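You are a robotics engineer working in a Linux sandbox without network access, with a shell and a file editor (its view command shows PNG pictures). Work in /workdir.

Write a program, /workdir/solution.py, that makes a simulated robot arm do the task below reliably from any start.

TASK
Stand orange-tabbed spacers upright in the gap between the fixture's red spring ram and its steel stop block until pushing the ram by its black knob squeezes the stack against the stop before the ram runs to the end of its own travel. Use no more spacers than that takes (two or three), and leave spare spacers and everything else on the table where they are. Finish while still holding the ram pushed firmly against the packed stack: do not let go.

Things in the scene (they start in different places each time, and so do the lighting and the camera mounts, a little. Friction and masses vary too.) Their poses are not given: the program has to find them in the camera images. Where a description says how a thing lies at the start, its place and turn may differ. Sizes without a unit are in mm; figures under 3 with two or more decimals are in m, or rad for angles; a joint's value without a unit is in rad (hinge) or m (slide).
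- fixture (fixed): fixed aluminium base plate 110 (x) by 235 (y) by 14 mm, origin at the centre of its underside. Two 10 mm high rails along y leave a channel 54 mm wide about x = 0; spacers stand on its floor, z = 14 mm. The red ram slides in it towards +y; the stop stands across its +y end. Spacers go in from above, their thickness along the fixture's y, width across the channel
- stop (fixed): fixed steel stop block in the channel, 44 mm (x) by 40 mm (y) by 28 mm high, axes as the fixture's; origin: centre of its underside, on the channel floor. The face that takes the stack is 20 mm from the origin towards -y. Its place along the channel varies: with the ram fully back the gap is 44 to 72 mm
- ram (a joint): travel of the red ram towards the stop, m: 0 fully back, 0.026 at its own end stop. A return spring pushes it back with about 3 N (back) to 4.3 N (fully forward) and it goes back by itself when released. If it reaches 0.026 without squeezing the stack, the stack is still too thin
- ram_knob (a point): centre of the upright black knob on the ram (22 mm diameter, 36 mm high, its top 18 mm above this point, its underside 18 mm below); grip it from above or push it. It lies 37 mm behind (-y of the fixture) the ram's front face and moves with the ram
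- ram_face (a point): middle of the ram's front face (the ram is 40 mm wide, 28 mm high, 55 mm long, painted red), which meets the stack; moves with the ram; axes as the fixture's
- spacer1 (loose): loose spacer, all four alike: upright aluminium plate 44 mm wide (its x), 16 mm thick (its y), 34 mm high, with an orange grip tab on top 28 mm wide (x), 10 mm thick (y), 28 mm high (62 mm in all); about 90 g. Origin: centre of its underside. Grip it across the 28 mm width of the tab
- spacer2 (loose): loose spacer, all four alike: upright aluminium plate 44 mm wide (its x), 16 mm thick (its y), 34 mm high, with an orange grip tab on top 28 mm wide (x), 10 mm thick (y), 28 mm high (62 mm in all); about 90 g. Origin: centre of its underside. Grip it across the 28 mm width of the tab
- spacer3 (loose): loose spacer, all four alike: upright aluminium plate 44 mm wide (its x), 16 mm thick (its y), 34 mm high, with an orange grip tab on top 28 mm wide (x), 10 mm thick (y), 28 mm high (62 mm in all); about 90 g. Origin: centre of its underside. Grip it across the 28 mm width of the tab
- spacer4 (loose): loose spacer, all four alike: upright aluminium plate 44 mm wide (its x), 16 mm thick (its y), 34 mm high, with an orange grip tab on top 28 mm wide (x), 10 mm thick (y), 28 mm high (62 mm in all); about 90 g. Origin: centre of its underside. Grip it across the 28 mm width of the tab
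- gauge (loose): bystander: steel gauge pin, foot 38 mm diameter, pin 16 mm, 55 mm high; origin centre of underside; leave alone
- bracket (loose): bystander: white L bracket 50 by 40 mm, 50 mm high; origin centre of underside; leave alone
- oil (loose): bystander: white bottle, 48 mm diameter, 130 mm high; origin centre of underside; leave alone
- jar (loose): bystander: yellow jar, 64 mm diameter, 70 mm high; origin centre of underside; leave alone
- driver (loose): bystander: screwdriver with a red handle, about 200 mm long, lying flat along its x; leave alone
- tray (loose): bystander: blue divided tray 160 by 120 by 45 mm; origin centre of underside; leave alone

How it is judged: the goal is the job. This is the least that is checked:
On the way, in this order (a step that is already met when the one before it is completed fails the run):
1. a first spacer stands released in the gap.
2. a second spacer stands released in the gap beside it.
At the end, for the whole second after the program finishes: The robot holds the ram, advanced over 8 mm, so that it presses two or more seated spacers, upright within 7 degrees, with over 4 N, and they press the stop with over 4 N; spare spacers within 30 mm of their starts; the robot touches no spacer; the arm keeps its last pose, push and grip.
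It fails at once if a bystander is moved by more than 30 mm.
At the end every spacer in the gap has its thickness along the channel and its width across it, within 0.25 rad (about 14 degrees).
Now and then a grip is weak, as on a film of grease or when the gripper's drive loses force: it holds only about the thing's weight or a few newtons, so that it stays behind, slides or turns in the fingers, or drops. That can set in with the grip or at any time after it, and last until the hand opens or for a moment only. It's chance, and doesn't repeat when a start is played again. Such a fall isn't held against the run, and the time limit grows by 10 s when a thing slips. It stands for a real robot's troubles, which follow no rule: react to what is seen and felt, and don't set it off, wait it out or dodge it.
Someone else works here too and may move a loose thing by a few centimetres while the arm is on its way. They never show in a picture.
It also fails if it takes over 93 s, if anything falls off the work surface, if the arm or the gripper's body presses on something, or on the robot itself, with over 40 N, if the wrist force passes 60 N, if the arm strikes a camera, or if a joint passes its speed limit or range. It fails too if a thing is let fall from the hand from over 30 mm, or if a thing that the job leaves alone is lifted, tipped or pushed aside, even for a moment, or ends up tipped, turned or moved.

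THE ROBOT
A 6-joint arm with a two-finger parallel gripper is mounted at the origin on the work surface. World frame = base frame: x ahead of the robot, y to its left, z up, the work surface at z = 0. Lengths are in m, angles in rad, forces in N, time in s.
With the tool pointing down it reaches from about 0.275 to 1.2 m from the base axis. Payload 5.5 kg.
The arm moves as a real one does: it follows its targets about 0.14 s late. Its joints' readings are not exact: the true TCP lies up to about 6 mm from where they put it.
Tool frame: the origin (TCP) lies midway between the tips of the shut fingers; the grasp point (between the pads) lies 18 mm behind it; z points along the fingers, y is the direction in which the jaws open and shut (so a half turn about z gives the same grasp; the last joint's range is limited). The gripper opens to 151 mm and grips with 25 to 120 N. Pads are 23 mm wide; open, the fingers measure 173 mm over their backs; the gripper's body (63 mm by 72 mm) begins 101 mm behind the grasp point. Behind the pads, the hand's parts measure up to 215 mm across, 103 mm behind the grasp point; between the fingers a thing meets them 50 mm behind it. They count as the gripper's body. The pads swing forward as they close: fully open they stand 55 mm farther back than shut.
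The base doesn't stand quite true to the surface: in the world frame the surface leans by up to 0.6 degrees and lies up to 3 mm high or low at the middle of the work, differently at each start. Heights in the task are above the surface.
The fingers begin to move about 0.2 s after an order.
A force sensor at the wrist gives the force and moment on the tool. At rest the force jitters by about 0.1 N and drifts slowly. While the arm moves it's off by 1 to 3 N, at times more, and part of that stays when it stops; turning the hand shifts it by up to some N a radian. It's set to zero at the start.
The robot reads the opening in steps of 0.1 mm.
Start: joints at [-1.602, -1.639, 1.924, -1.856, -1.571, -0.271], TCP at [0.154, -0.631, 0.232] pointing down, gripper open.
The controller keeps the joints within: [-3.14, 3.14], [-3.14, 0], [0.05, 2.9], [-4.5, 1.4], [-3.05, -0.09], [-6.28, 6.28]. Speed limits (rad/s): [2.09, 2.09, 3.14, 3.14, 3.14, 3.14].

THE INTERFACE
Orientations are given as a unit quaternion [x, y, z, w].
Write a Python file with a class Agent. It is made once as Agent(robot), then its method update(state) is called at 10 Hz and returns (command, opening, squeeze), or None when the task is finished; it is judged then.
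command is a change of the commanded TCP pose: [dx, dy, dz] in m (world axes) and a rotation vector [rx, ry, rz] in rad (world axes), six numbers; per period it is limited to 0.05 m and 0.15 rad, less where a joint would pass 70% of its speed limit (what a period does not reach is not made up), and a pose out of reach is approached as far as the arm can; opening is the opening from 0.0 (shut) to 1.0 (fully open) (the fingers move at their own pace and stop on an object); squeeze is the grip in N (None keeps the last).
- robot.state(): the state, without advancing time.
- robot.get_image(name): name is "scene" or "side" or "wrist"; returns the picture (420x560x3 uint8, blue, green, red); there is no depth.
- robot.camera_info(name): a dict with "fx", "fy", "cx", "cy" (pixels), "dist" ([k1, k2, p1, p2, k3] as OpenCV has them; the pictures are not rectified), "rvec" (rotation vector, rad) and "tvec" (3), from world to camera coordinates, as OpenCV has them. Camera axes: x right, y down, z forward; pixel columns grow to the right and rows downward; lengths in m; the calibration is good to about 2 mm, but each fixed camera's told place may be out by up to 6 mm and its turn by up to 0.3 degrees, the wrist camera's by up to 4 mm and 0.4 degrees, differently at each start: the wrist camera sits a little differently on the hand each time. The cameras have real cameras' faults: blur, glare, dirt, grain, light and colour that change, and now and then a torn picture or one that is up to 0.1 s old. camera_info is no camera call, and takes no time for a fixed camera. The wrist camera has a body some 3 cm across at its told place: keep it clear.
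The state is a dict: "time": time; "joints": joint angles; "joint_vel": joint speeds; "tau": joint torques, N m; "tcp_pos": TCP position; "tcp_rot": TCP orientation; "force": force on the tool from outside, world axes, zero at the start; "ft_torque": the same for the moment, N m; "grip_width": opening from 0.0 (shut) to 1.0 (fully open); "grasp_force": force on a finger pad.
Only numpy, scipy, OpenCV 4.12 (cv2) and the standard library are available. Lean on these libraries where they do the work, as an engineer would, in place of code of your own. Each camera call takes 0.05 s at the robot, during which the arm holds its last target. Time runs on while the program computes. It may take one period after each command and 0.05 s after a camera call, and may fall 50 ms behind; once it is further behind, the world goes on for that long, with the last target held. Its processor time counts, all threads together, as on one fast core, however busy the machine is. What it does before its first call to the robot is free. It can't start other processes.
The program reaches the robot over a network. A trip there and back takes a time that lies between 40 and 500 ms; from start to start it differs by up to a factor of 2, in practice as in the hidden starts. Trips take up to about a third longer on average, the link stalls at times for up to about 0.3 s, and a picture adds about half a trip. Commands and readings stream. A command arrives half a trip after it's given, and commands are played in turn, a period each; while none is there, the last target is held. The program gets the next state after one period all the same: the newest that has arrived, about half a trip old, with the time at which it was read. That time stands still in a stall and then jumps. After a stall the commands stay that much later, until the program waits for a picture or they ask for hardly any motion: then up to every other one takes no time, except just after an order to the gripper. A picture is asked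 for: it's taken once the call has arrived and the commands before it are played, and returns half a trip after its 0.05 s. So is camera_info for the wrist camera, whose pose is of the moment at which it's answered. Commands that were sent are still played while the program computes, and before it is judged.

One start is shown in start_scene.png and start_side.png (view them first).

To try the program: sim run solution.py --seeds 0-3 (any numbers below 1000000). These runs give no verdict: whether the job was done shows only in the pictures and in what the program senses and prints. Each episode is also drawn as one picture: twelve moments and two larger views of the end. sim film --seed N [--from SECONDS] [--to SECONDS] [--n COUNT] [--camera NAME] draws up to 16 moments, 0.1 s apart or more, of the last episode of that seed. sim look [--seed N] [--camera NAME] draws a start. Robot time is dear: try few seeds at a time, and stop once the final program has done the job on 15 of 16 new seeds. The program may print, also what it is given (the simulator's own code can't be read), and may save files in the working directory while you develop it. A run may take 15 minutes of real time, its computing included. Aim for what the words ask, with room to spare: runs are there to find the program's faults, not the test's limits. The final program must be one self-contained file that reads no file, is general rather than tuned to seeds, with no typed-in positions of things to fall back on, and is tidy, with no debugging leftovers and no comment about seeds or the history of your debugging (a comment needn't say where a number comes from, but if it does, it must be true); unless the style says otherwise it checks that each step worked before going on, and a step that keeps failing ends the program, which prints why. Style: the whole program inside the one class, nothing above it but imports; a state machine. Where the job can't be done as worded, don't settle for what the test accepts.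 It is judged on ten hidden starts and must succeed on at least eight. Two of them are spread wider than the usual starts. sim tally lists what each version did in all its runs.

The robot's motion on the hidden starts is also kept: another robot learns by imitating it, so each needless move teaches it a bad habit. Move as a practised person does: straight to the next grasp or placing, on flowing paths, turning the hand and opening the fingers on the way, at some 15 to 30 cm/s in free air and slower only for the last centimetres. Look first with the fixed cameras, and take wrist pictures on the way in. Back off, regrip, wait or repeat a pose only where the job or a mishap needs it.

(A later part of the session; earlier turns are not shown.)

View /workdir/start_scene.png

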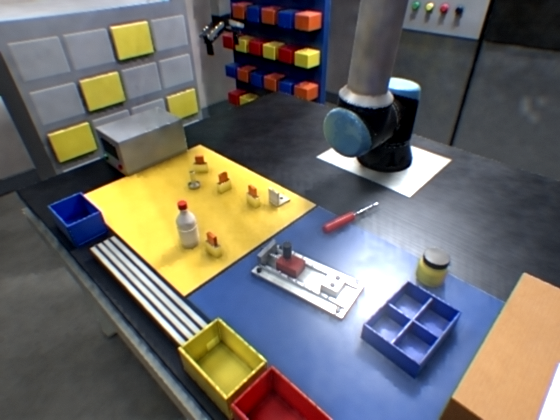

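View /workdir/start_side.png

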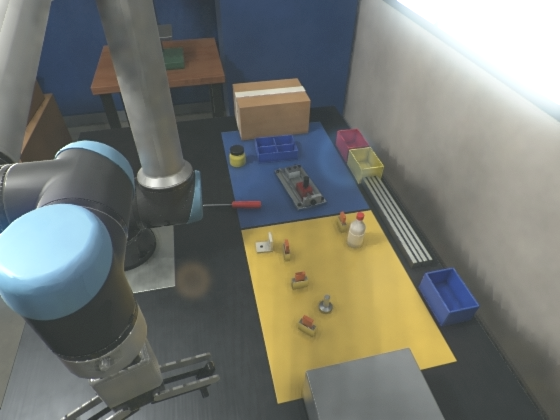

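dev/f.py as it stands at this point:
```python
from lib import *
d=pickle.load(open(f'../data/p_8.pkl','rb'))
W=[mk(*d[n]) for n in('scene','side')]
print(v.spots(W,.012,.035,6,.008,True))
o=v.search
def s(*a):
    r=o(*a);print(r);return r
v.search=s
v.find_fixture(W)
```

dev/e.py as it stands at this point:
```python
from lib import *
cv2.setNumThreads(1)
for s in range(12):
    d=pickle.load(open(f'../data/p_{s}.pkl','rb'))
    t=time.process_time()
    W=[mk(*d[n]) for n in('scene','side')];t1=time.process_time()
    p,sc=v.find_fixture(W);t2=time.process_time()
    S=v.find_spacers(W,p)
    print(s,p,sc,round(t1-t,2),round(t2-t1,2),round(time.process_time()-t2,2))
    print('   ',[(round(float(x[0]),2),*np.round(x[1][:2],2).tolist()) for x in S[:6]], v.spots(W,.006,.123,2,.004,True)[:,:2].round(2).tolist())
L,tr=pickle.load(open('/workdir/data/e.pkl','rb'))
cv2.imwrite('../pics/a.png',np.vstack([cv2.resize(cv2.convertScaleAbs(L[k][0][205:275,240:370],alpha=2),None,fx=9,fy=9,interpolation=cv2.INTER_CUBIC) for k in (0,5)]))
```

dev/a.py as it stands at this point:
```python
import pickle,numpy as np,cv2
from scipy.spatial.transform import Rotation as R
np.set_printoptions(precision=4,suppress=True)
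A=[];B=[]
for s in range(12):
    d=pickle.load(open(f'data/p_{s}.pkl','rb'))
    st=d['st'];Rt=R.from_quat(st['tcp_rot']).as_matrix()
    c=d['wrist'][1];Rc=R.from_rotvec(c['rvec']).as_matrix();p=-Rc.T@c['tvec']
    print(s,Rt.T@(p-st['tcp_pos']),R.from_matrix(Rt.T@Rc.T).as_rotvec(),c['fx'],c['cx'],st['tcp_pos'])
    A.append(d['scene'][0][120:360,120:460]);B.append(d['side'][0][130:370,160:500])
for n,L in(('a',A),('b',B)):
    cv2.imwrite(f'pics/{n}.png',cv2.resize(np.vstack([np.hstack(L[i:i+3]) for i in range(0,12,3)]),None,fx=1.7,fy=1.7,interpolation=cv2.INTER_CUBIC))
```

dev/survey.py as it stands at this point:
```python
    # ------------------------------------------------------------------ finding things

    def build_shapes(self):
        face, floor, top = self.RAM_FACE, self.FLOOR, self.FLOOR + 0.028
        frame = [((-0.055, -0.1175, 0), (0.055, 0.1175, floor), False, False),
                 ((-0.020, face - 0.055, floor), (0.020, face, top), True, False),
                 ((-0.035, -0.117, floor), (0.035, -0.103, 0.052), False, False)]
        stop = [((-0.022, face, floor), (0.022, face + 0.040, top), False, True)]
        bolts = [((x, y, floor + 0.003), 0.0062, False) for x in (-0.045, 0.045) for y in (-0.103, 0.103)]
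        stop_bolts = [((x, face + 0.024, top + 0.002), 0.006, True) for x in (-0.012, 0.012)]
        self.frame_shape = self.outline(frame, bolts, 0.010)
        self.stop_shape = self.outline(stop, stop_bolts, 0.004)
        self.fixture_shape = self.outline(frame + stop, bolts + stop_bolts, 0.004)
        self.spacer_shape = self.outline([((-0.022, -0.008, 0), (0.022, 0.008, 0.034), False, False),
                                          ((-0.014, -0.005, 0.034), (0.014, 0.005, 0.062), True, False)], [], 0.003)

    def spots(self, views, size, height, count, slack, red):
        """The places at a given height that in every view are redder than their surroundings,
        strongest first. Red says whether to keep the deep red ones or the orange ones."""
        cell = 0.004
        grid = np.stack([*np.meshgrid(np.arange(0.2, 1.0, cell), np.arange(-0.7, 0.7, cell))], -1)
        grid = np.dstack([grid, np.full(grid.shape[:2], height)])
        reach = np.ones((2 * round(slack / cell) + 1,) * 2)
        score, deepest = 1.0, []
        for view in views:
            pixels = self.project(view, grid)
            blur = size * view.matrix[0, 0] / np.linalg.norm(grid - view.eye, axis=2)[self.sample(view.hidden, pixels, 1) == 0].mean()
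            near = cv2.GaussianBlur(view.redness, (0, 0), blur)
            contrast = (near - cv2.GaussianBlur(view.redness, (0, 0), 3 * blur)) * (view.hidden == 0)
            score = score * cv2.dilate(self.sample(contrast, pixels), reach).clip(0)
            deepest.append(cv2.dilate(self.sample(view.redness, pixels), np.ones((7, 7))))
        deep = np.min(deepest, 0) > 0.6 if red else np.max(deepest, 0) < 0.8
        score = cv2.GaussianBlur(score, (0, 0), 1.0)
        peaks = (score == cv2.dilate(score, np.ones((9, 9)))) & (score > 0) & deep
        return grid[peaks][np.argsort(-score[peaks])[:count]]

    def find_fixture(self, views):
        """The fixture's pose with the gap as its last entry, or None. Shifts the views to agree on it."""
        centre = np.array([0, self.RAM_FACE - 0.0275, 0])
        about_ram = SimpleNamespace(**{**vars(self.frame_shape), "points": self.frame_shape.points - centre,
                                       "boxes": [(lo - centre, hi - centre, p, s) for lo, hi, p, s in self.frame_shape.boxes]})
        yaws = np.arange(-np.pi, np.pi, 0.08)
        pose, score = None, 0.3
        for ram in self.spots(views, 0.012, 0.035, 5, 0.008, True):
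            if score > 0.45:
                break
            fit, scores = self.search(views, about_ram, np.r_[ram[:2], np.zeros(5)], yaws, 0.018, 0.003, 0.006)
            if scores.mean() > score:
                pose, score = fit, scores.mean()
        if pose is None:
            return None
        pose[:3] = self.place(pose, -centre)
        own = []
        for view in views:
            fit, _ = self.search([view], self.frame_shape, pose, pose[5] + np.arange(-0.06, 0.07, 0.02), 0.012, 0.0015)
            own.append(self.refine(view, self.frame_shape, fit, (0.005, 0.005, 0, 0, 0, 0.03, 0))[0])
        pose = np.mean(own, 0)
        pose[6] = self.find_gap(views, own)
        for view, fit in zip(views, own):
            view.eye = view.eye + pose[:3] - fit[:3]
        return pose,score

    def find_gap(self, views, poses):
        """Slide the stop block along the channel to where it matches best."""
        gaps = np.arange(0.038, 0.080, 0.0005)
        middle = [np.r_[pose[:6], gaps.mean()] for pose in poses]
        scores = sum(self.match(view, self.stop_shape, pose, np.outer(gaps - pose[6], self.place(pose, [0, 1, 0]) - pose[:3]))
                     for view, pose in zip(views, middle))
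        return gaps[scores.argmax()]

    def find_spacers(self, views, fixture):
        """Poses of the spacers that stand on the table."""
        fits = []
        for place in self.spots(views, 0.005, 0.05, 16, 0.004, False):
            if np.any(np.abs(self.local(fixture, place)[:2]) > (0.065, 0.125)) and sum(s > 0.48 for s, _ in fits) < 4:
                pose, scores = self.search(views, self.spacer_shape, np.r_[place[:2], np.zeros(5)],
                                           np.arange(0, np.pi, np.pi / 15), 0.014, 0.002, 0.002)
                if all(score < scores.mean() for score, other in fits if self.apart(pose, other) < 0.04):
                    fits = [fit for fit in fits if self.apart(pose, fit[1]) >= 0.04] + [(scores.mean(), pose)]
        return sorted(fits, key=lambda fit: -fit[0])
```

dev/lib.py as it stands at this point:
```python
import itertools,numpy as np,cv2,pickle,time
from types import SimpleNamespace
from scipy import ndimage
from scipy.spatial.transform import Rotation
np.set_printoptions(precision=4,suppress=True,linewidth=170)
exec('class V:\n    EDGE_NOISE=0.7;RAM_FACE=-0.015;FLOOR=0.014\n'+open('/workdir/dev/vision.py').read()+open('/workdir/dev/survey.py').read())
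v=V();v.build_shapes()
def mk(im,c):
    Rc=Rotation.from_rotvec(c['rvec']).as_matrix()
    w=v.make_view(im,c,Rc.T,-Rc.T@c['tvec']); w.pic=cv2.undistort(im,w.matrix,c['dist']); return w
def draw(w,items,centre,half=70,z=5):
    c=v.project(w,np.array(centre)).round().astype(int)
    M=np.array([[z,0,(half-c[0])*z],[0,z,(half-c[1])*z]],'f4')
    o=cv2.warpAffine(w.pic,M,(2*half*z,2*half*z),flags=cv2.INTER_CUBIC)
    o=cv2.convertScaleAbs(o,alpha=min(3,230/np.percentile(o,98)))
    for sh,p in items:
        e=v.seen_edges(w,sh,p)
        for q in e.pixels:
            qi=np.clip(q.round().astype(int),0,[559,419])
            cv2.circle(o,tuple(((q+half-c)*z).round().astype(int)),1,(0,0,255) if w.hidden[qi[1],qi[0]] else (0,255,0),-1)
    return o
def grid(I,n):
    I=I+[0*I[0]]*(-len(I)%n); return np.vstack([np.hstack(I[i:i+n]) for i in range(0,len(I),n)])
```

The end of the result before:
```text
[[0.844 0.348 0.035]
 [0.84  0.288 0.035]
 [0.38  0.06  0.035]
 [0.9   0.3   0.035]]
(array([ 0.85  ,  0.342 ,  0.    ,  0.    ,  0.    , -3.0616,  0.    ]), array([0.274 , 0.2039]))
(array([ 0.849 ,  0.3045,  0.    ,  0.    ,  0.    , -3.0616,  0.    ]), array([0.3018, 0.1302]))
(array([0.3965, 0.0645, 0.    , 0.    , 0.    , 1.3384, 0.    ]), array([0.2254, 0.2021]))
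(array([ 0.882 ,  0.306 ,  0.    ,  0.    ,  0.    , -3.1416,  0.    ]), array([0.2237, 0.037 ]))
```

```bash
cd /workdir/dev; cat >> f.py <<'E'
np.set_printoptions(precision=2)
for w in W:
    u=v.project(w,np.array([.505,.095,.035])).astype(int);print(w.redness[u[1]-12:u[1]+13:3,u[0]-15:u[0]+16:3])
E
python3 f.py | tail -18
```

```text
[[0.   0.   0.   0.   0.   0.   0.   0.17 0.81 0.86 0.82]
 [0.   0.   0.   0.   0.   0.   0.19 0.73 0.81 0.75 0.55]
 [0.   0.   0.   0.01 0.   0.   0.   0.36 0.58 0.34 0.  ]
 [0.   0.   0.   0.06 0.3  0.   0.09 0.08 0.02 0.   0.  ]
 [0.   0.   0.02 0.03 0.34 0.33 0.35 0.39 0.24 0.08 0.  ]
 [0.   0.05 0.52 0.39 0.45 0.44 0.47 0.44 0.25 0.36 0.07]
 [0.   0.03 0.49 0.61 0.67 0.63 0.51 0.43 0.46 0.45 0.  ]
 [0.   0.   0.   0.07 0.35 0.56 0.65 0.61 0.38 0.   0.  ]
 [0.   0.   0.   0.   0.   0.11 0.26 0.17 0.   0.   0.  ]]
[[0.   0.   0.   0.   0.   0.   0.   0.   0.   0.   0.  ]
 [0.   0.   0.   0.   0.   0.   0.   0.   0.   0.   0.  ]
 [0.   0.   0.   0.   0.04 0.08 0.   0.   0.   0.   0.  ]
 [0.   0.   0.03 0.73 0.84 0.34 0.1  0.   0.   0.   0.  ]
 [0.   0.   0.1  0.87 0.89 0.67 0.76 0.65 0.   0.   0.  ]
 [0.   0.   0.01 0.73 0.89 0.87 0.88 0.88 0.2  0.   0.  ]
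 [0.   0.   0.   0.36 0.86 0.88 0.84 0.85 0.21 0.   0.  ]
 [0.   0.   0.   0.05 0.62 0.81 0.41 0.43 0.08 0.   0.  ]
 [0.03 0.   0.   0.   0.25 0.27 0.07 0.02 0.04 0.06 0.04]]
```

```bash
cd /workdir/dev; sed -i 's/np.min(deepest, 0) > 0.6 if red/np.max(deepest, 0) > 0.65 if red/' survey.py; OMP_NUM_THREADS=1 python3 e.py
```

View /workdir/pics/a.png

```text
0 [ 0.6689  0.1195  0.      0.      0.     -0.2393  0.0675] 0.696045210782833 0.09 0.67 0.37
    [(0.6, 0.53, -0.2), (0.59, 0.59, -0.11), (0.53, 0.6, -0.17), (0.52, 0.43, -0.07)] [[0.78, -0.02], [0.86, 0.31]]
1 [0.5984 0.128  0.     0.     0.     0.2209 0.055 ] 0.5425993925102618 0.37 0.66 0.37
    [(0.63, 0.56, -0.04), (0.63, 0.62, -0.24), (0.6, 0.44, -0.22), (0.54, 0.56, -0.18)] [[0.8, -0.18], [0.87, 0.31]]
2 [ 0.4712  0.2686  0.      0.      0.     -0.1492  0.0475] 0.5700123841268847 0.06 0.6 1.22
    [(0.56, 0.71, -0.04), (0.54, 0.55, -0.26), (0.48, 0.51, -0.13), (0.46, 0.54, -0.41), (0.34, 0.84, -0.26), (0.32, 0.5, -0.2)] [[0.78, -0.1], [0.87, 0.32]]
3 [ 0.6436  0.1962  0.      0.      0.     -0.1502  0.0645] 0.682663524360439 0.05 0.61 1.33
    [(0.58, 0.6, -0.06), (0.55, 0.58, -0.36), (0.48, 0.43, -0.09), (0.44, 0.66, -0.28), (0.41, 0.84, -0.35), (0.3, 0.46, -0.24)] [[0.73, -0.14], [0.87, 0.31]]
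4 [ 0.5434  0.2255  0.      0.      0.     -0.2104  0.059 ] 0.4739581926385936 0.05 0.61 0.42
    [(0.61, 0.49, -0.27), (0.6, 0.5, -0.17), (0.58, 0.71, -0.12), (0.55, 0.44, -0.21), (0.29, 0.48, 0.1)] [[0.78, -0.18], [0.87, 0.32]]
5 [ 0.6287  0.2122  0.      0.      0.     -0.1026  0.0535] 0.6608384732564982 0.05 0.63 1.32
    [(0.64, 0.5, -0.12), (0.6, 0.49, -0.03), (0.58, 0.64, -0.1), (0.31, 0.93, 0.14), (0.31, 0.31, 0.5), (0.27, 0.92, 0.03)] [[0.72, -0.11], [0.58, 0.06]]
6 [ 0.5933  0.1758  0.      0.      0.     -0.0574  0.0615] 0.6100408803962883 0.04 0.64 0.36
    [(0.63, 0.52, -0.32), (0.56, 0.56, -0.12), (0.53, 0.62, -0.28), (0.52, 0.71, -0.05)] [[0.75, -0.12], [0.87, 0.32]]
7 [ 0.6045  0.1056  0.      0.      0.     -0.1381  0.067 ] 0.6739904807127131 0.05 0.56 0.4
    [(0.63, 0.49, -0.13), (0.52, 0.55, -0.22), (0.49, 0.57, -0.28), (0.48, 0.4, -0.13)] [[0.72, -0.11], [0.47, -0.06]]
8 [0.4994 0.1367 0.     0.     0.     0.1302 0.056 ] 0.5223024259502047 0.11 0.55 0.33
    [(0.62, 0.41, -0.39), (0.57, 0.56, -0.05), (0.56, 0.62, -0.23), (0.55, 0.52, -0.3)] [[0.72, -0.09], [0.87, 0.31]]
9 [0.5437 0.1871 0.     0.     0.     0.1393 0.069 ] 0.6471468605822597 0.05 0.64 1.18
    [(0.66, 0.64, -0.3), (0.55, 0.47, -0.19), (0.54, 0.48, -0.28), (0.36, 0.42, -0.07), (0.33, 0.92, -0.2), (0.32, 0.92, 0.14)] [[0.74, -0.21], [0.86, 0.32]]
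10 [ 0.6074  0.0589  0.      0.      0.     -0.1715  0.0475] 0.6968071725568139 0.05 0.65 0.36
    [(0.62, 0.52, -0.21), (0.62, 0.45, -0.13), (0.62, 0.67, -0.13), (0.6, 0.65, -0.2)] [[0.78, -0.19], [0.87, 0.32]]
11 [0.4964 0.0078 0.     0.     0.     0.0344 0.048 ] 0.681979922446262 0.04 0.56 0.33
    [(0.61, 0.69, -0.0), (0.58, 0.53, -0.34), (0.56, 0.65, -0.22), (0.49, 0.35, -0.32)] [[0.79, -0.09], [0.86, 0.32]]
```

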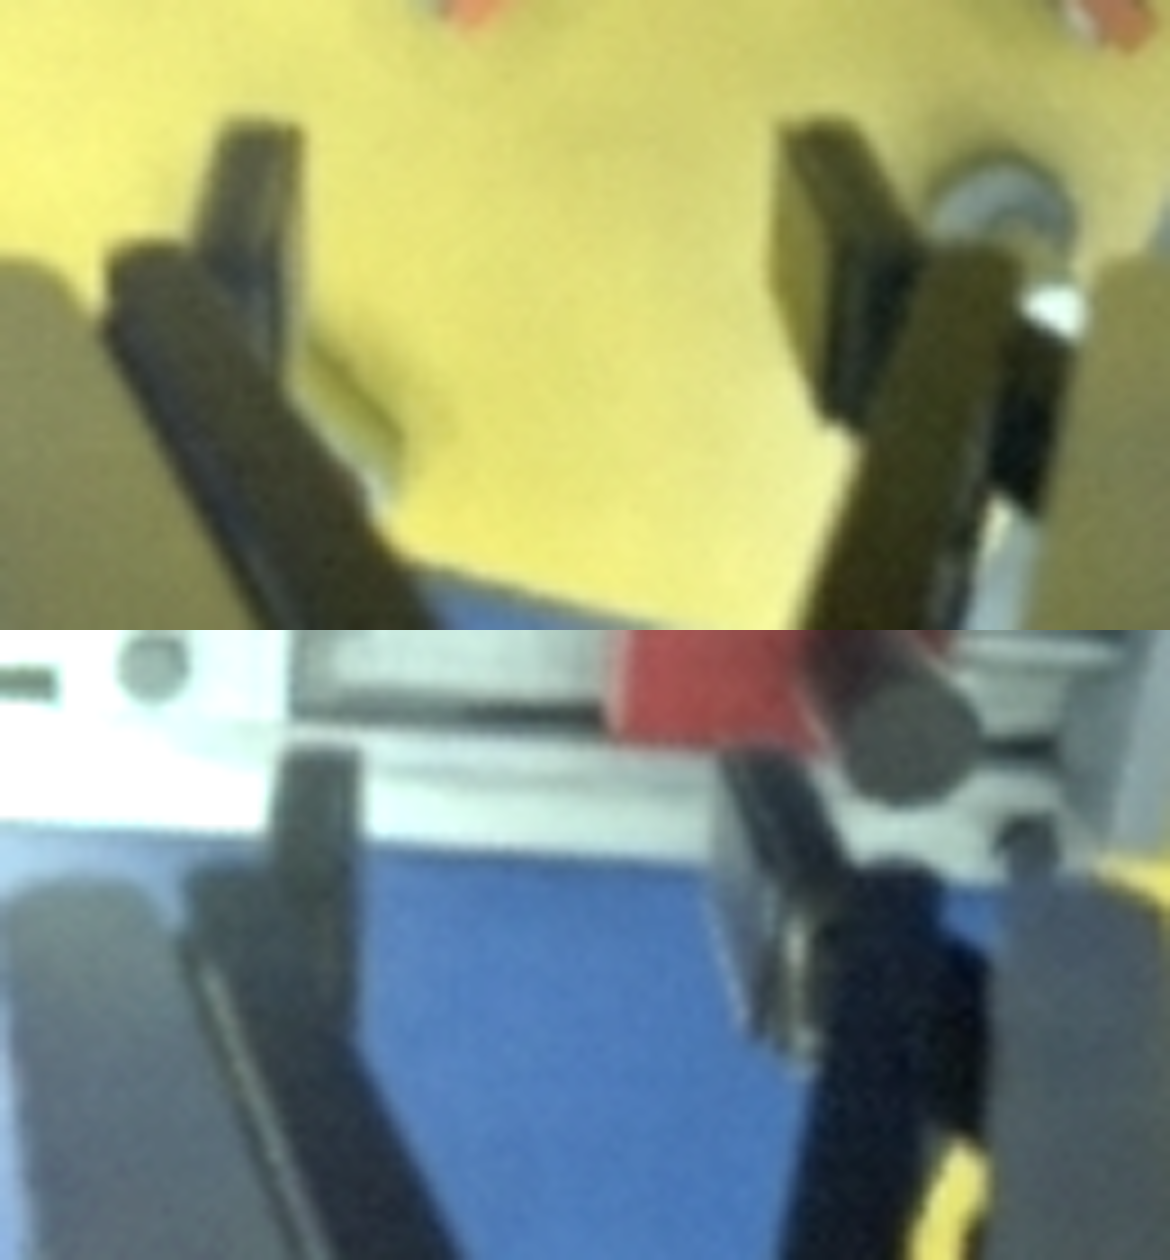

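```bash
cd /workdir/dev; python3 - <<'E'
from lib import *
L,tr=pickle.load(open('/workdir/data/e.pkl','rb'))
for k,s in enumerate(tr[:72]): print(k,round(s['time'],3),s['tcp_pos']*1000,s['force'].round(1),round(s['grip_width']*151,1),s['grasp_force'])
print([l[2]['time'] for l in L])
E
```

```text
0 0.0 [ 154.3751 -631.4194  232.0095] [0. 0. 0.] 151.0 0.0
1 0.067 [ 154.3733 -631.4149  232.0085] [-0.   0.1  0.1] 151.0 0.0
2 0.158 [ 154.4591 -631.3553  232.0063] [-0.   0.2  0. ] 151.0 0.0
3 0.275 [ 155.0648 -630.6998  231.9731] [-0.1 -0.2 -0.1] 147.4 0.0
4 0.367 [ 156.8675 -628.7776  231.8046] [-0.3 -0.3 -0.1] 136.8 0.0
5 0.458 [ 160.5842 -624.8447  231.5018] [-0.7 -0.4  0.1] 123.1 0.0
6 0.575 [ 168.4097 -616.5813  230.8911] [-0.1 -0.1  0.7] 101.8 0.0
7 0.675 [ 178.8927 -605.4766  229.9915] [-0.9 -0.4 -0.7] 82.0 0.0
8 0.767 [ 191.8386 -591.9518  229.0883] [-0.3 -0.1 -0.4] 67.2 0.0
9 0.875 [ 211.1113 -571.7171  227.6255] [-0.6 -0.5  0. ] 60.4 0.0
10 0.967 [ 230.584  -551.2817  226.1392] [ 0.1 -0.3 -0.1] 60.4 0.0
11 1.067 [ 254.7327 -525.9116  224.2761] [-1.1 -0.6  0.2] 60.4 0.0
12 1.175 [ 283.7127 -495.4044  222.0005] [-1.1 -0.4 -1. ] 60.4 0.0
13 1.275 [ 312.377  -465.1768  219.7455] [0.2 0.4 0.6] 60.4 0.0
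14 1.375 [ 342.1504 -433.7587  217.4584] [0.6 0.5 0.6] 60.4 0.0
15 1.467 [ 369.7123 -404.4355  215.1951] [ 0.6  0.7 -0.8] 60.4 0.0
16 1.575 [ 401.8688 -370.178   212.6358] [ 0.2  0.9 -0.8] 60.4 0.0
17 1.675 [ 429.072  -340.9645  210.4763] [-0.9  0.5  0.1] 60.4 0.0
18 1.767 [ 453.0189 -315.3543  208.5565] [-0.4  0.8  0.2] 60.4 0.0
19 1.867 [ 477.4601 -289.125   206.6515] [0.2 0.8 1.8] 60.4 0.0
20 1.967 [ 499.183  -265.7145  204.9192] [0.4 1.5 0.3] 60.4 0.0
21 2.075 [ 519.0386 -244.2668  203.3212] [ 1.1  0.8 -0.1] 60.4 0.0
22 2.167 [ 532.5954 -229.5989  202.225 ] [ 1.   1.2 -0.5] 60.4 0.0
23 2.267 [ 543.9165 -217.3478  201.3006] [1.1 0.7 0.3] 60.4 0.0
24 2.367 [ 551.7607 -208.8526  200.6984] [0.9 0.8 0. ] 60.4 0.0
25 2.475 [ 556.7958 -203.4053  200.2453] [ 0.5  0.4 -0.2] 60.4 0.0
26 2.575 [ 558.9679 -201.0637  200.0651] [ 0.3  0.6 -0.1] 60.4 0.0
27 2.667 [ 559.6974 -200.2882  200.0082] [0.1 0.3 0. ] 60.4 0.0
28 2.767 [ 559.9281 -200.062   200.0035] [ 0.   0.2 -0.1] 60.4 0.0
29 2.867 [ 559.9827 -200.0131  200.0003] [-0.1  0.4 -0.1] 60.4 0.0
30 3.2 [ 560.0006 -199.9977  199.9996] [ 0.1  0.3 -0. ] 60.4 0.0
31 3.308 [ 560.0003 -199.8744  199.9278] [-0.   0.3 -0.1] 60.4 0.0
32 3.4 [ 559.973  -199.0615  199.4539] [ 0.  -0.1  0.4] 60.4 0.0
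33 3.508 [ 559.804  -195.8776  197.5505] [-0.2 -0.2  0.3] 60.4 0.0
34 3.608 [ 559.4406 -189.7066  193.8495] [ 0.2 -0.4 -0.1] 60.4 0.0
35 3.708 [ 558.7921 -179.9129  187.9226] [ 0.2 -0.4 -0. ] 60.4 0.0
36 3.8 [ 558.1115 -168.0058  180.8226] [ 0.7 -0.4  0.3] 60.4 0.0
37 3.9 [ 557.1244 -152.2904  171.3912] [-0.4 -0.1  0. ] 60.4 0.0
38 4.0 [ 555.9797 -134.718   160.8313] [-0.1  0.2 -0.3] 60.4 0.0
39 4.108 [ 554.6438 -114.9673  148.9649] [ 0.6  0.3 -0.1] 60.4 0.0
40 4.2 [553.5106 -98.841  139.2755] [-0.  -0.1 -0.1] 60.4 0.0
41 4.292 [552.4467 -84.2323 130.4961] [0.3 0.6 0. ] 60.4 0.0
42 4.4 [551.4553 -69.9868 121.9977] [0.  0.7 0.5] 60.4 0.0
43 4.5 [550.6493 -60.3305 116.1464] [0.2 0.8 0.2] 60.4 0.0
44 4.6 [550.1866 -54.2773 112.5152] [0.3 0.5 0. ] 60.4 0.0
45 4.708 [549.9891 -51.179  110.6751] [ 0.2  0.1 -0.2] 60.4 0.0
46 4.8 [549.9661 -50.3146 110.1733] [0.2 0.5 0.1] 60.4 0.0
47 4.9 [549.9844 -50.0649 110.037 ] [0.1 0.2 0.3] 60.4 0.0
48 5.0 [549.9939 -50.0095 110.0059] [0.  0.  0.2] 60.4 0.0
49 5.317 [549.9947 -49.9994 109.9968] [0.1 0.1 0.4] 60.4 0.0
50 5.417 [550.0222 -49.8663 110.0304] [0.2 0.  0.1] 60.4 0.0
51 5.525 [550.281  -48.6644 110.3536] [ 0.2 -0.4  0.2] 60.4 0.0
52 5.617 [550.9884 -45.394  111.2367] [-0.3 -0.2 -0.2] 60.4 0.0
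53 5.725 [552.7748 -37.547  113.4128] [-0.2 -0.5 -0.3] 60.4 0.0
54 5.825 [555.4355 -25.8734 116.6537] [-0.3 -0.6 -0.3] 60.4 0.0
55 5.917 [558.6965 -11.5983 120.6385] [-0.5 -0.2 -0.5] 60.4 0.0
56 6.017 [562.9771   7.1834 125.8879] [ 0.   0.2 -0.2] 60.4 0.0
57 6.125 [568.1369  30.0059 132.2643] [ 0.2  0.4 -0.1] 60.4 0.0
58 6.217 [572.6155  50.0166 137.8489] [0.  0.7 0.8] 60.4 0.0
59 6.317 [577.3059  71.1552 143.7437] [-0.1  0.3 -0.4] 60.4 0.0
60 6.425 [581.792   91.6248 149.4431] [0.9 1.2 0.4] 60.4 0.0
61 6.517 [584.8826 105.8611 153.395 ] [0.1 0.4 0.2] 60.4 0.0
62 6.625 [587.5426 118.2237 156.8108] [0.5 0.9 0.1] 60.4 0.0
63 6.708 [588.8358 124.2972 158.4844] [-0.4  0.2  0.7] 60.4 0.0
64 6.817 [589.7014 128.3411 159.5884] [ 0.3  0.6 -0.2] 60.4 0.0
65 6.925 [589.9264 129.6387 159.9032] [0.1 0.4 0. ] 60.4 0.0
66 7.017 [589.9812 129.911  159.9757] [0.3 0.2 0.1] 60.4 0.0
67 7.125 [589.9922 129.984  159.9923] [0.3 0.2 0.2] 60.4 0.0
68 7.425 [589.9995 130.0034 159.9989] [ 0.1  0.1 -0. ] 60.4 0.0
69 7.525 [590.0125 130.001  159.8981] [0.1 0.2 0. ] 60.4 0.0
70 7.633 [590.0806 129.9945 158.9476] [0.2 0.2 0.1] 55.3 0.0
71 7.725 [590.1275 129.9979 156.6499] [0.4 0.  0.5] 40.8 0.0
[3.0417, 5.1583, 7.275, 8.8917, 10.5083, 13.1333, 13.325, 13.4667]
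```

```bash
cd /workdir/dev; python3 - <<'E'
s=open('survey.py').read()
s=s.replace("return pose,score","return pose")
s=s.replace("return sorted(fits, key=lambda fit: -fit[0])","return [pose for score, pose in sorted(fits, key=lambda fit: -fit[0])[:4] if score > 0.43]")
open('survey.py','w').write(s)
E
cat > head.py <<'E'
import itertools
from types import SimpleNamespace

import cv2
import numpy as np
from scipy import ndimage
from scipy.spatial.transform import Rotation


class Agent:
    """Packs spacers between a fixture's ram and stop, then holds the ram against the stack.

    A pose is [x, y, z, tilt about own x, tilt about own y, yaw, slide]. The hand's frame has x along
    the jaws, y towards the wrist camera and z up, so it lines up with a spacer's and the fixture's.
    """

    PERIOD = 0.1
    FLOOR = 0.014         # channel floor above the fixture's origin
    RAM_FACE = -0.015     # y of the ram's face in the fixture's frame, fully back
    RAM_TRAVEL = 0.026
    THICKNESS = 0.016     # of a spacer
    TAB_WIDTH = 0.028
    GRIP_HEIGHT = 0.043   # finger tips above a gripped spacer's underside
    GRIP_LEAD = 0.003     # a tab sits this far forward in the pads, which keeps them off its neighbour
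    HOVER = 0.090         # finger tips above the table for the last look at a spacer
    CARRY = 0.094         # a carried spacer's underside above the table; clears the knob
    STROKE = 0.151
    OPEN = 0.048
    SQUEEZE = 50.0
    PUSH = 20.0           # force on the ram at the end
    EDGE_NOISE = 0.7      # pixels
    HAND_TO_TOOL = Rotation.from_matrix([[0, 1, 0], [1, 0, 0], [0, 0, -1]])

    def __init__(self, robot):
        self.robot = robot
        self.build_shapes()
        self.states = {state.__name__: state for state in (
            self.survey, self.approach, self.grasp, self.carry, self.insert, self.take_knob, self.push, self.recover)}
        self.steps = self.survey()
        self.now = None          # latest robot state
        self.target = None       # commanded pose of the hand
        self.opening = self.STROKE
        self.mount = None        # wrist camera in the hand's frame
        self.pad_fits = []
        self.fixture = None
        self.gaps = []           # the wrist camera's measurements of the gap
        self.bottle = None
        self.loose = []          # spacers on the table
        self.spacer = None       # the one being fetched
        self.held = None         # its pose in the hand's frame
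        self.stack = []          # spacers in the gap, in the fixture's frame, from the stop backwards
        self.slot = None
        self.troubles = {}

    def update(self, state):
        """Each state is a generator that yields commands and returns the next state's name, or None."""
        self.now = state
        while self.steps is not None:
            try:
                return next(self.steps)
            except StopIteration as end:
                self.steps = self.states[end.value]() if end.value else None
        return None

    def retry(self, trouble, state, limit=3):
        """The state in which to try again, or None once the same trouble has come up too often."""
        self.troubles[trouble] = self.troubles.get(trouble, 0) + 1
        if self.troubles[trouble] > limit:
            print(f"Giving up: {trouble}.")
            return None
        print(f"{self.now['time']:.1f} s: {trouble}; trying again.")
        return state

    # ------------------------------------------------------------------ states

    def survey(self):
        """Find the fixture, the spacers and the tall bottle with the fixed cameras."""
        if self.target is None:
            self.target = self.hand_pose()
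            self.target[5] = (self.target[5] + 1.25 * np.pi) % (2 * np.pi) - 1.25 * np.pi
            self.read_mount()
        views = [self.fixed_view(name) for name in ("scene", "side")]
        fixture = self.find_fixture(views)
        if fixture is None:
            yield self.command()
            return self.retry("the fixture is not in sight", "survey")
        if self.fixture is None:
            self.fixture = fixture
        self.bottle = self.spots(views, 0.006, 0.123, 2, 0.004, True)
        self.loose = self.find_spacers(views, fixture)
        if not self.loose:
            yield self.command()
            return self.retry("no standing spacer is in sight", "survey")
        return "approach"

    def approach(self):
        """Go above the handiest spacer and measure it with the wrist camera."""
        if self.spacer is None:
            if not self.loose:
                return "survey"
            self.spacer = self.loose.pop(int(np.argmin([self.effort(spacer) for spacer in self.loose])))
        self.spacer[5] = self.nearest_yaw(self.spacer[5])
        self.opening = self.OPEN
        yield from self.fly(self.beside(self.spacer, -0.008, self.HOVER), self.HOVER + 0.02)
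        view = yield from self.look()
        seen = self.locate_spacer(view, self.spacer)
        if seen is None:
            view = yield from self.look()
            seen = self.locate_spacer(view, self.spacer)
        if seen is None:
            self.spacer = None
            return self.retry("a spacer is not where it was seen", "approach", 5)
        moved = self.apart(seen, self.spacer) > 0.025 or abs(seen[5] - self.spacer[5]) > 0.6
        self.spacer = seen
        return self.retry("the spacer has moved", "approach", 5) if moved else "grasp"

    def grasp(self):
        """Lower the open fingers around the tab and shut them."""
        goal = self.beside(self.spacer, -self.GRIP_LEAD, self.GRIP_HEIGHT)
        over = self.beside(self.spacer, -self.GRIP_LEAD, 0.078)
        if (yield from self.follow([over, goal], 0.12, 0.010, self.guard(8.0))):
            yield from self.follow([over], 0.15)
            return self.retry("the fingers met something on the way down", "approach")
        width = yield from self.shut()
        if abs(width - self.TAB_WIDTH) > 0.004:
            yield from self.release()
            return self.retry("the fingers did not shut on the tab", "approach")
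        self.held = np.array([0, self.GRIP_LEAD, -self.GRIP_HEIGHT, 0, 0, 0, 0])
        return "carry"

    def carry(self):
        """Bring the spacer over the ram, and measure it, the fixture and the stack in one picture."""
        goal = self.beside(self.fixture, -0.025, self.CARRY - self.held[2])
        if (yield from self.fly(goal, goal[2], self.dropped)):
            return "recover"
        for _ in range(3):
            view = yield from self.look()
            if self.dropped():
                return "recover"
            if self.locate_held(view) and self.locate_fixture(view):
                return "insert"
        print("Giving up: the fixture or the held spacer cannot be made out.")
        return None

    def insert(self):
        """Lower the spacer into the free part of the gap, closing up to the stack, and let go on the floor."""
        front = self.stack[-1][1] - self.THICKNESS / 2 if self.stack else self.RAM_FACE + self.fixture[6]
        room = front - self.RAM_FACE - self.THICKNESS
        last = len(self.stack) + 1 >= self.needed()
        entry = front - self.THICKNESS / 2 - min(room / 2, 0.006)
        self.slot = entry if last else front - self.THICKNESS / 2 - 0.0018

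        def holding_at(y, height):
            pose = self.beside(self.fixture, y, self.FLOOR + height)
            pose[3], pose[5] = -self.held[3], pose[5] - self.held[5]
            pose[:3] = self.place(pose, -self.held[:3])
            return pose

        above = holding_at(entry, self.CARRY - self.FLOOR - 0.004)
        touched = self.guard(6.0)
        yield from self.follow([above, holding_at(entry, 0.024), holding_at(self.slot, 0.003)], 0.15, 0.022,
                               lambda: self.dropped() or touched())
        if not self.dropped() and not touched():
            yield from self.creep(holding_at(self.slot, -0.012), 0.012, self.guard(2.5))
        if self.dropped():
            return "recover"
        height = self.local(self.fixture, self.place(self.hand_pose(), self.held[:3]))[2] - self.FLOOR
        if height > 0.0075:
            yield from self.follow([holding_at(entry, self.CARRY - self.FLOOR)], 0.15)
            return self.retry("the spacer met something above the channel floor", "carry")
        yield from self.release()
        self.stack.append(np.array([0, self.slot, self.FLOOR, 0, 0, 0, 0]))
        self.spacer = self.held = None
        return "take_knob" if last else "approach"

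    def take_knob(self):
        """Slide the open fingers back to the knob, check the stack from there and grip."""
        goal = self.beside(self.fixture, self.RAM_FACE - 0.037, 0.060)
        yield from self.follow([goal], 0.15)
        view = yield from self.look()
        self.locate_fixture(view)
        width = yield from self.shut()
        if abs(width - 0.022) > 0.004:
            yield from self.release()
            return self.retry("the fingers did not shut on the knob", "take_knob")
        return "push"

    def push(self):
        """Advance the ram until the stack is squeezed, and hold it there."""
        start, rest = self.target.copy(), self.now["force"].copy()
        ahead = self.place(start, [0, 1, 0]) - start[:3]
        slack = min(self.fixture[6] - len(self.stack) * self.THICKNESS, self.RAM_TRAVEL)
        yield from self.follow([self.beside(start, slack - 0.002, 0)], 0.04)
        for _ in range(30):
            force = (rest - self.now["force"]) @ ahead
            pose = self.beside(self.target, np.clip((self.PUSH - force) * 3e-5, -0.0005, 0.0005), 0)
            yield self.command(pose)
        return None

    def recover(self):
        yield from self.release()
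        self.held = None
        return self.retry("the spacer slipped out of the fingers", "approach")

    # ------------------------------------------------------------------ planning

    def needed(self):
        return 2 if self.fixture[6] - 2 * self.THICKNESS < self.RAM_TRAVEL - 0.0004 else 3

    def beside(self, pose, forward, up):
        """The level pose that lies forward (along its y) and up from a pose."""
        return np.r_[self.place(pose, [0, forward, up]), 0, 0, pose[5], 0]

    def nearest_yaw(self, yaw):
        """Of a spacer's two equal yaws, the one that takes less turning from here to it and on to the fixture."""
        middle = self.fixture[5] + np.clip((self.target[5] - self.fixture[5]) / 2, -0.8, 0.8)
        return middle + (yaw - middle + np.pi / 2) % np.pi - np.pi / 2

    def effort(self, spacer):
        """The length of the trip for a spacer, plus a penalty for whatever crowds the hand there."""
        trip = self.apart(spacer, self.target) + self.apart(spacer, self.fixture)
        trip += 0.1 * abs(self.nearest_yaw(spacer[5]) - self.fixture[5])
        crowd = [(other, (0.065, 0.040)) for other in self.loose if other is not spacer]
        crowd += [(bottle, (0.115, 0.075)) for bottle in self.bottle]
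        crowd += [(self.place(self.fixture, [x, -0.110, 0]), (0.065, 0.040)) for x in (-0.03, 0, 0.03)]
        for other, room in crowd:
            trip += 5 * max(0, 1 - np.linalg.norm(self.local(spacer, other[:3])[:2] / room))
        return trip

    # ------------------------------------------------------------------ motion

    def hand_pose(self):
        turn = Rotation.from_quat(self.now["tcp_rot"]) * self.HAND_TO_TOOL.inv()
        return np.r_[self.now["tcp_pos"], turn.as_euler("xyz"), 0]

    def width(self):
        return self.now["grip_width"] * self.STROKE

    def dropped(self):
        return self.width() < self.TAB_WIDTH - 0.006

    def guard(self, limit):
        """A test for the force having changed by more than a limit from what it is now."""
        rest = self.now["force"].copy()
        return lambda: np.linalg.norm(self.now["force"] - rest) > limit

    def command(self, pose=None):
        """The command that takes the hand's target to a pose, or keeps it."""
        step = np.zeros(6)
        if pose is not None:
            turn = Rotation.from_euler("xyz", pose[3:6]) * Rotation.from_euler("xyz", self.target[3:6]).inv()
            step, self.target = np.r_[pose[:3] - self.target[:3], turn.as_rotvec()], pose.copy()
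        return step, self.opening / self.STROKE, self.SQUEEZE

    def fly(self, goal, height, stop=None):
        """Move to a pose in an arc that clears the things on the way, turning the hand in mid-air."""
        start, line = self.target, goal[:2] - self.target[:2]
        length = np.linalg.norm(line)
        if length < 0.06:
            over = np.r_[start[:2], max(start[2], goal[2]), start[3:]]
            return (yield from self.follow([over, goal], 0.2, 0.02, stop))
        for bottle in self.bottle:
            nearest = start[:2] + line * np.clip((bottle[:2] - start[:2]) @ line / length ** 2, 0, 1)
            if self.apart(bottle, nearest) < 0.085:
                height = max(height, 0.150 - (0 if self.held is None else self.held[2]))
        rise, fall = start.copy(), goal.copy()
        rise[2] = max(start[2], height)
        fall[2] = max(goal[2], height, (start[2] + goal[2]) / 2)
        return (yield from self.follow([rise, fall, goal], 0.30, 0.06, stop))

    def follow(self, poses, speed, rounding=0.02, stop=None):
        """Move through poses with rounded corners and a smooth speed profile.
        Returns True if the stop test cut the move short."""
        scale = np.array([1, 1, 1, 0.22, 0.22, 0.22, 1])
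        knots = [self.target * scale]
        for pose in poses:
            if np.linalg.norm(pose * scale - knots[-1]) > 1e-4:
                knots.append(pose * scale)
        if len(knots) == 1:
            return False
        points, u = [knots[0]], np.linspace(0, 1, 16)[:, None]
        for before, corner, after in zip(knots, knots[1:], knots[2:]):
            a, b = (corner + (end - corner) * min(rounding / np.linalg.norm(end - corner), 0.99 if outer else 0.49)
                    for end, outer in ((before, before is knots[0]), (after, after is knots[-1])))
            points.extend((1 - u) ** 2 * a + 2 * u * (1 - u) * corner + u ** 2 * b)
        points = np.array(points + [knots[-1]])
        path = interpolate.make_interp_spline(np.r_[0, np.linalg.norm(np.diff(points, axis=0), axis=1).cumsum()], points, 1)
        s = np.linspace(0, path.t[-1], 200)
        bend = np.linalg.norm(np.gradient(np.gradient(path(s), s, axis=0), s, axis=0), axis=1)
        limit = np.minimum(speed ** 2, 1.2 / (ndimage.uniform_filter1d(bend, 7) + 1e-6))
        limit[[0, -1]] = 0
        lead = s[:, None] - s
        pace = np.sqrt(np.min(limit + 2 * np.where(lead > 0, 0.7 * lead, -0.4 * lead), 1))
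        times = np.r_[0, np.cumsum(2 * np.diff(s) / (pace[1:] + pace[:-1]))]
        for t in np.linspace(0, times[-1], int(np.ceil(times[-1] / self.PERIOD)) + 1)[1:]:
            if stop and stop():
                return True
            yield self.command(path(np.interp(t, times, s)) / scale)
        return False

    def creep(self, goal, speed, stop):
        """Edge towards a pose until the stop test holds, pausing while no fresh readings arrive."""
        count = max(1, round(np.linalg.norm(goal[:3] - self.target[:3]) / (speed * self.PERIOD)))
        for pose in np.linspace(self.target, goal, count + 1)[1:]:
            if stop():
                return True
            read = self.now["time"]
            yield self.command(pose)
            while self.now["time"] == read:
                yield self.command()
        return stop()

    def settle(self):
        """Wait for the arm to catch up with its target."""
        for _ in range(15):
            if np.linalg.norm(self.now["tcp_pos"] - self.target[:3]) < 0.0012:
                return
            yield self.command()
        self.target[:3] = self.now["tcp_pos"]

    def shut(self):
        """Shut the fingers and return the width at which they stop."""
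        self.opening = 0.0
        start = self.width()
        for _ in range(20):
            before, read = self.width(), self.now["time"]
            yield self.command()
            if self.now["time"] > read and self.width() < start - 0.001 and before - self.width() < 0.0005:
                break
        return self.width()

    def release(self):
        self.opening = self.OPEN
        for _ in range(20):
            yield self.command()
            if self.width() > self.OPEN - 0.012:
                break

E
sed -i 's/^from scipy import ndimage/from scipy import interpolate, ndimage/' head.py
cat > wrist.py <<'E'
    # ------------------------------------------------------------------ cameras

    def fixed_view(self, name):
        lens = self.robot.camera_info(name)
        turn = Rotation.from_rotvec(lens["rvec"]).as_matrix().T
        return self.make_view(self.robot.get_image(name), lens, turn, -turn @ lens["tvec"])

    def read_mount(self):
        lens = self.robot.camera_info("wrist")
        turn, hand = Rotation.from_rotvec(lens["rvec"]).inv(), self.hand_pose()
        self.mount = SimpleNamespace(lens=lens, turn=(Rotation.from_euler("xyz", hand[3:6]).inv() * turn).as_matrix(),
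                                     eye=self.local(hand, -turn.apply(lens["tvec"])), shift=np.zeros(3))

    def look(self):
        """A wrist view in the hand's frame, taken once the arm has come to rest."""
        yield from self.settle()
        picture = self.robot.get_image("wrist")
        self.now = self.robot.state()
        view = self.make_view(picture, self.mount.lens, self.mount.turn, self.mount.eye)
        if self.held is None and len(self.pad_fits) < 3:
            self.calibrate(view)
        view.eye = view.eye + self.mount.shift
        return view

    def pads(self):
        """Both pads as boxes in the hand's frame. They swing back on 80 mm links as they open."""
        inner = self.width() / 2
        tip = 0.080 - np.sqrt(0.080 ** 2 - inner ** 2)
        return [((x, -0.0115, tip), (x + 0.010, 0.0115, tip + 0.040), False, False) for x in (inner, -inner - 0.010)]

    def links(self):
        """Solids that enclose the hand behind its pads."""
        inner = self.width() / 2
        return [self.corners((-0.07, -0.04, 0.105), (0.07, 0.04, 0.2))] + [
            self.corners((side * (inner - 0.006), -0.022, 0.040), (side * (inner + 0.045), 0.022, 0.12)) for side in (-1, 1)]

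    def calibrate(self, view):
        """Correct the wrist camera's place by where it sees the pads."""
        shape, view = self.outline(self.pads(), [], 0.002), self.masked(view, self.links())
        shape.dark[:] = False
        pose, _ = self.search([view], shape, np.zeros(7), [0], 0.008, 0.001)
        pose, share = self.refine(view, shape, pose, (0.002, 0.002, 0, 0, 0, 0, 0), (2.0, 1.5))
        if share > 0.4:
            self.pad_fits.append(pose[:3])
            self.mount.shift = -np.median(self.pad_fits, 0)

    def past_hand(self, view, solids=()):
        """The view with the hand, and any other solids in its frame, masked out."""
        pads = [self.corners(np.subtract(low, 0.001), np.add(high, 0.001)) for low, high, _, _ in self.pads()]
        return self.masked(view, [*pads, *self.links(), *solids])

    def in_world(self, view):
        hand = self.hand_pose()
        turn = Rotation.from_euler("xyz", hand[3:6]).as_matrix() @ view.turn
        return SimpleNamespace(**{**vars(view), "turn": turn, "eye": self.place(hand, view.eye)})

    def in_fixture(self, view):
        turn = Rotation.from_euler("xyz", self.fixture[3:6]).as_matrix().T @ view.turn
        return SimpleNamespace(**{**vars(view), "turn": turn, "eye": self.local(self.fixture, view.eye)})

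    def spacer_solids(self, pose, margin=0.001):
        return [self.place(pose, self.corners(np.subtract(low, margin), np.add(high, margin)))
                for low, high, _, _ in self.spacer_shape.boxes]

    def locate_spacer(self, view, guess):
        """The pose of the standing spacer at or near a guess, or None."""
        view = self.in_world(self.past_hand(view))
        guess = np.r_[guess[:2], self.fixture[2], 0, 0, guess[5], 0]
        pose, (score,) = self.search([view], self.spacer_shape, guess, guess[5] + np.arange(-0.3, 0.31, 0.1), 0.018, 0.0015)
        if score < 0.5:
            for place in self.spots([view], 0.004, 0.055, 8, 0, False):
                if self.apart(place, guess) < 0.09:
                    fit, (rival,) = self.search([view], self.spacer_shape, np.r_[place[:2], guess[2:]],
                                                guess[5] + np.arange(-np.pi / 2, np.pi / 2, 0.13), 0.009, 0.0015)
                    if rival - self.apart(fit, guess) > score:
                        pose, score = fit, rival - self.apart(fit, guess)
        pose, share = self.refine(view, self.spacer_shape, pose, (0.003, 0.003, 0.002, 0, 0, 0.1, 0), (2.0, 1.5, 1.5))
        return pose if score > 0.35 and share > 0.4 else None

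    def locate_held(self, view):
        """Measure how the spacer sits in the fingers."""
        view = self.past_hand(view)
        pose, (score,) = self.search([view], self.spacer_shape, self.held, [0], 0.007, 0.001)
        pose, share = self.refine(view, self.spacer_shape, pose, (0.002, 0.002, 0.002, 0.01, 0, 0.02, 0), (2.0, 1.5, 1.5))
        if score < 0.3:
            return False
        self.held = pose
        return True

    def locate_fixture(self, view):
        """Measure the fixture, its gap and the spacers that stand in it."""
        clear = self.in_world(self.past_hand(view, [] if self.held is None else self.spacer_solids(self.held)))
        view = self.masked(clear, [self.place(self.fixture, solid) for spacer in self.stack
                                   for solid in self.spacer_solids(spacer, 0.003)])
        pose = self.fixture.copy()
        if not self.gaps:
            pose, _ = self.search([view], self.frame_shape, pose, pose[5] + np.arange(-0.04, 0.05, 0.02), 0.018, 0.0015)
            pose, _ = self.refine(view, self.frame_shape, pose, (0.005, 0.005, 0.005, 0, 0, 0.03, 0), (4.0, 3.0))
            pose[6] = self.find_gap([view], [pose])
        pose, share = self.refine(view, self.fixture_shape, pose, (0.003, 0.003, 0.003, 0, 0, 0.02, 0.002))
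        if share < 0.4:
            return False
        self.gaps.append(pose[6])
        self.fixture = np.r_[pose[:6], np.mean(self.gaps)]
        view = self.in_fixture(clear)
        for i in reversed(range(len(self.stack))):
            fit, (score,) = self.search([view], self.spacer_shape, self.stack[i], [-0.1, 0, 0.1], 0.005, 0.001)
            fit, share = self.refine(view, self.spacer_shape, fit, (0.002, 0.002, 0, 0, 0, 0.05, 0), (1.5, 1.5))
            if score > 0.3:
                self.stack[i] = fit
        return True

E
cat > debug.py <<'E'


import pickle, time, copy
class Base(Agent): pass
class Agent(Base):
    def __init__(s, robot):
        np.set_printoptions(precision=1, suppress=True, linewidth=200)
        s.L=dict(pics=[],tr=[],fits=[],ev=[]); L=s.L
        class R:
            def state(_): return robot.state()
            def camera_info(_,n): return robot.camera_info(n)
            def get_image(_,n):
                im=robot.get_image(n)
                keep={k:copy.deepcopy(v) for k,v in vars(s).items() if k not in('robot','states','steps','L') and not k.endswith('shape')}
                L['pics'].append(dict(name=n,im=im,st=robot.state(),info=None if n=='wrist' else robot.camera_info(n),agent=keep,phase=s.steps.__name__)); return im
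        super().__init__(R()); s.last=None
    def refine(s,view,shape,pose,*a):
        p,q=super().refine(view,shape,pose,*a)
        nm=[k for k,v in vars(s).items() if v is shape]
        s.L['fits'].append(dict(pic=len(s.L['pics'])-1,shape=shape,name=nm[0] if nm else 'pads',pose=p.copy(),share=q,matrix=view.matrix,turn=view.turn,eye=view.eye,hidden=np.packbits(view.hidden)))
        return p,q
    def search(s,views,shape,*a):
        p,q=super().search(views,shape,*a)
        s.L['ev'].append((len(s.L['pics'])-1,p.copy(),q)); return p,q
    def update(s,st):
        try: out=super().update(st)
        except Exception:
            import traceback; traceback.print_exc(); out=None
        ph=s.steps.__name__ if s.steps else 'end'
        s.L['tr'].append(dict(st=st,phase=ph,target=s.target.copy(),op=s.opening))
        if out is None:
            s.L['final']={k:v for k,v in vars(s).items() if k in('fixture','gaps','stack','pad_fits','troubles')}
            print('END',round(st['time'],1),'gaps',np.array(s.gaps)*1e3,'n',len(s.stack),'F',st['force'])
            import os
            pickle.dump(s.L,open('/workdir/data/new_%d.pkl'%len([f for f in os.listdir('/workdir/data') if f.startswith('new_')]),'wb'))
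        return out
E
cat > run.sh <<'E'
#!/bin/bash
# usage: run.sh seeds...
cd /workdir
cat dev/head.py dev/wrist.py dev/survey.py dev/vision.py | sed -e :a -e '/^\n*$/{$d;N;ba' -e '}' > solution.py
cat solution.py dev/debug.py > dev/logged.py
for s in "$@"; do sim run dev/logged.py --seeds $s | grep -v '^1 run'; mv data/new_0.pkl data/r_$s.pkl; done
E
chmod +x run.sh; ./run.sh 1
cat > lib.py <<'E'
import sys,itertools,numpy as np,cv2,pickle,time
sys.path.insert(0,'/workdir')
from types import SimpleNamespace
from scipy.spatial.transform import Rotation
from solution import Agent
np.set_printoptions(precision=1,suppress=True,linewidth=190)
v=Agent(None)
def load(s): return pickle.load(open(f'/workdir/data/r_{s}.pkl','rb'))
def grid(I,n):
    I=I+[0*I[0]]*(-len(I)%n); return np.vstack([np.hstack(I[i:i+n]) for i in range(0,len(I),n)])
def overlay(im,fits,box=(235,95,365,265),z=4,txt=''):
    x0,y0,x1,y1=box
    o=cv2.resize(im[y0:y1,x0:x1],None,fx=z,fy=z,interpolation=cv2.INTER_CUBIC)
    o=cv2.convertScaleAbs(o,alpha=min(3,235/np.percentile(o,99)))
    for f in fits:
        w=SimpleNamespace(**f);hid=np.unpackbits(f['hidden']).reshape(420,560)
        for q in v.seen_edges(w,f['shape'],f['pose']).pixels:
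            qi=np.clip(q.round().astype(int),0,[559,419])
            if not hid[qi[1],qi[0]]: cv2.circle(o,tuple(((q-[x0,y0]+.5)*z-.5).round().astype(int)),1,{'pads':(255,255,0),'fixture_shape':(0,255,0)}.get(f['name'],(255,0,255)),-1)
    cv2.putText(o,txt,(3,15),0,.5,(255,255,255));return o
E
cat > show.py <<'E'
from lib import *
I=[]
for s in sys.argv[1:]:
    L=load(s)
    for k,p in enumerate(L['pics']):
        if p['name']!='wrist': continue
        F=[f for f in L['fits'] if f['pic']==k and f['name']!='frame_shape']
        print(s,k,p['phase'],round(p['st']['time'],1),'search',np.array([e[2][0]*100 for e in L['ev'] if e[0]==k]))
        for f in F: print('      ',f['name'],f['pose']*1e3,round(f['share'],2))
        I.append(overlay(p['im'],F,txt=f"{s} {k} {p['phase']}"))
cv2.imwrite('/workdir/pics/a.png',grid(I,4))
E
cat > trace.py <<'E'
from lib import *
L=load(sys.argv[1]);a,b=map(float,sys.argv[2:4])
for r in L['tr']:
    s=r['st']
    if a<=s['time']<=b: print(f"{s['time']:.2f} {r['phase']:9s}",s['tcp_pos']*1e3,(r['target'][:3]-s['tcp_pos'])*1e3,'F',s['force'],f"w {s['grip_width']*151:.1f} g {s['grasp_force']:.1f} op {r['op']*1e3:.0f}")
E
mv trace.py tr.py; python3 show.py 1
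```

```text
seed 1: stopped at 10.42 s: the force at the wrist passed 60 N (10.42 s, 1.04 s of it while the program computed)
  peaks (forces smoothed over 0.04 s; joint_speed as a share of its limit): {'wrist_N': 60.33, 'joint_speed': 0.27}
seed 1 drawn, picture: /workdir/pics/film_14_1.png
mv: cannot stat 'data/new_0.pkl': No such file or directory
Traceback (most recent call last):
  File "/workdir/dev/show.py", line 4, in <module>
    L=load(s)
  File "/workdir/dev/lib.py", line 8, in load
    def load(s): return pickle.load(open(f'/workdir/data/r_{s}.pkl','rb'))
                                    ~~~~^^^^^^^^^^^^^^^^^^^^^^^^^^^^^^^^^
FileNotFoundError: [Errno 2] No such file or directory: '/workdir/data/r_1.pkl'
```

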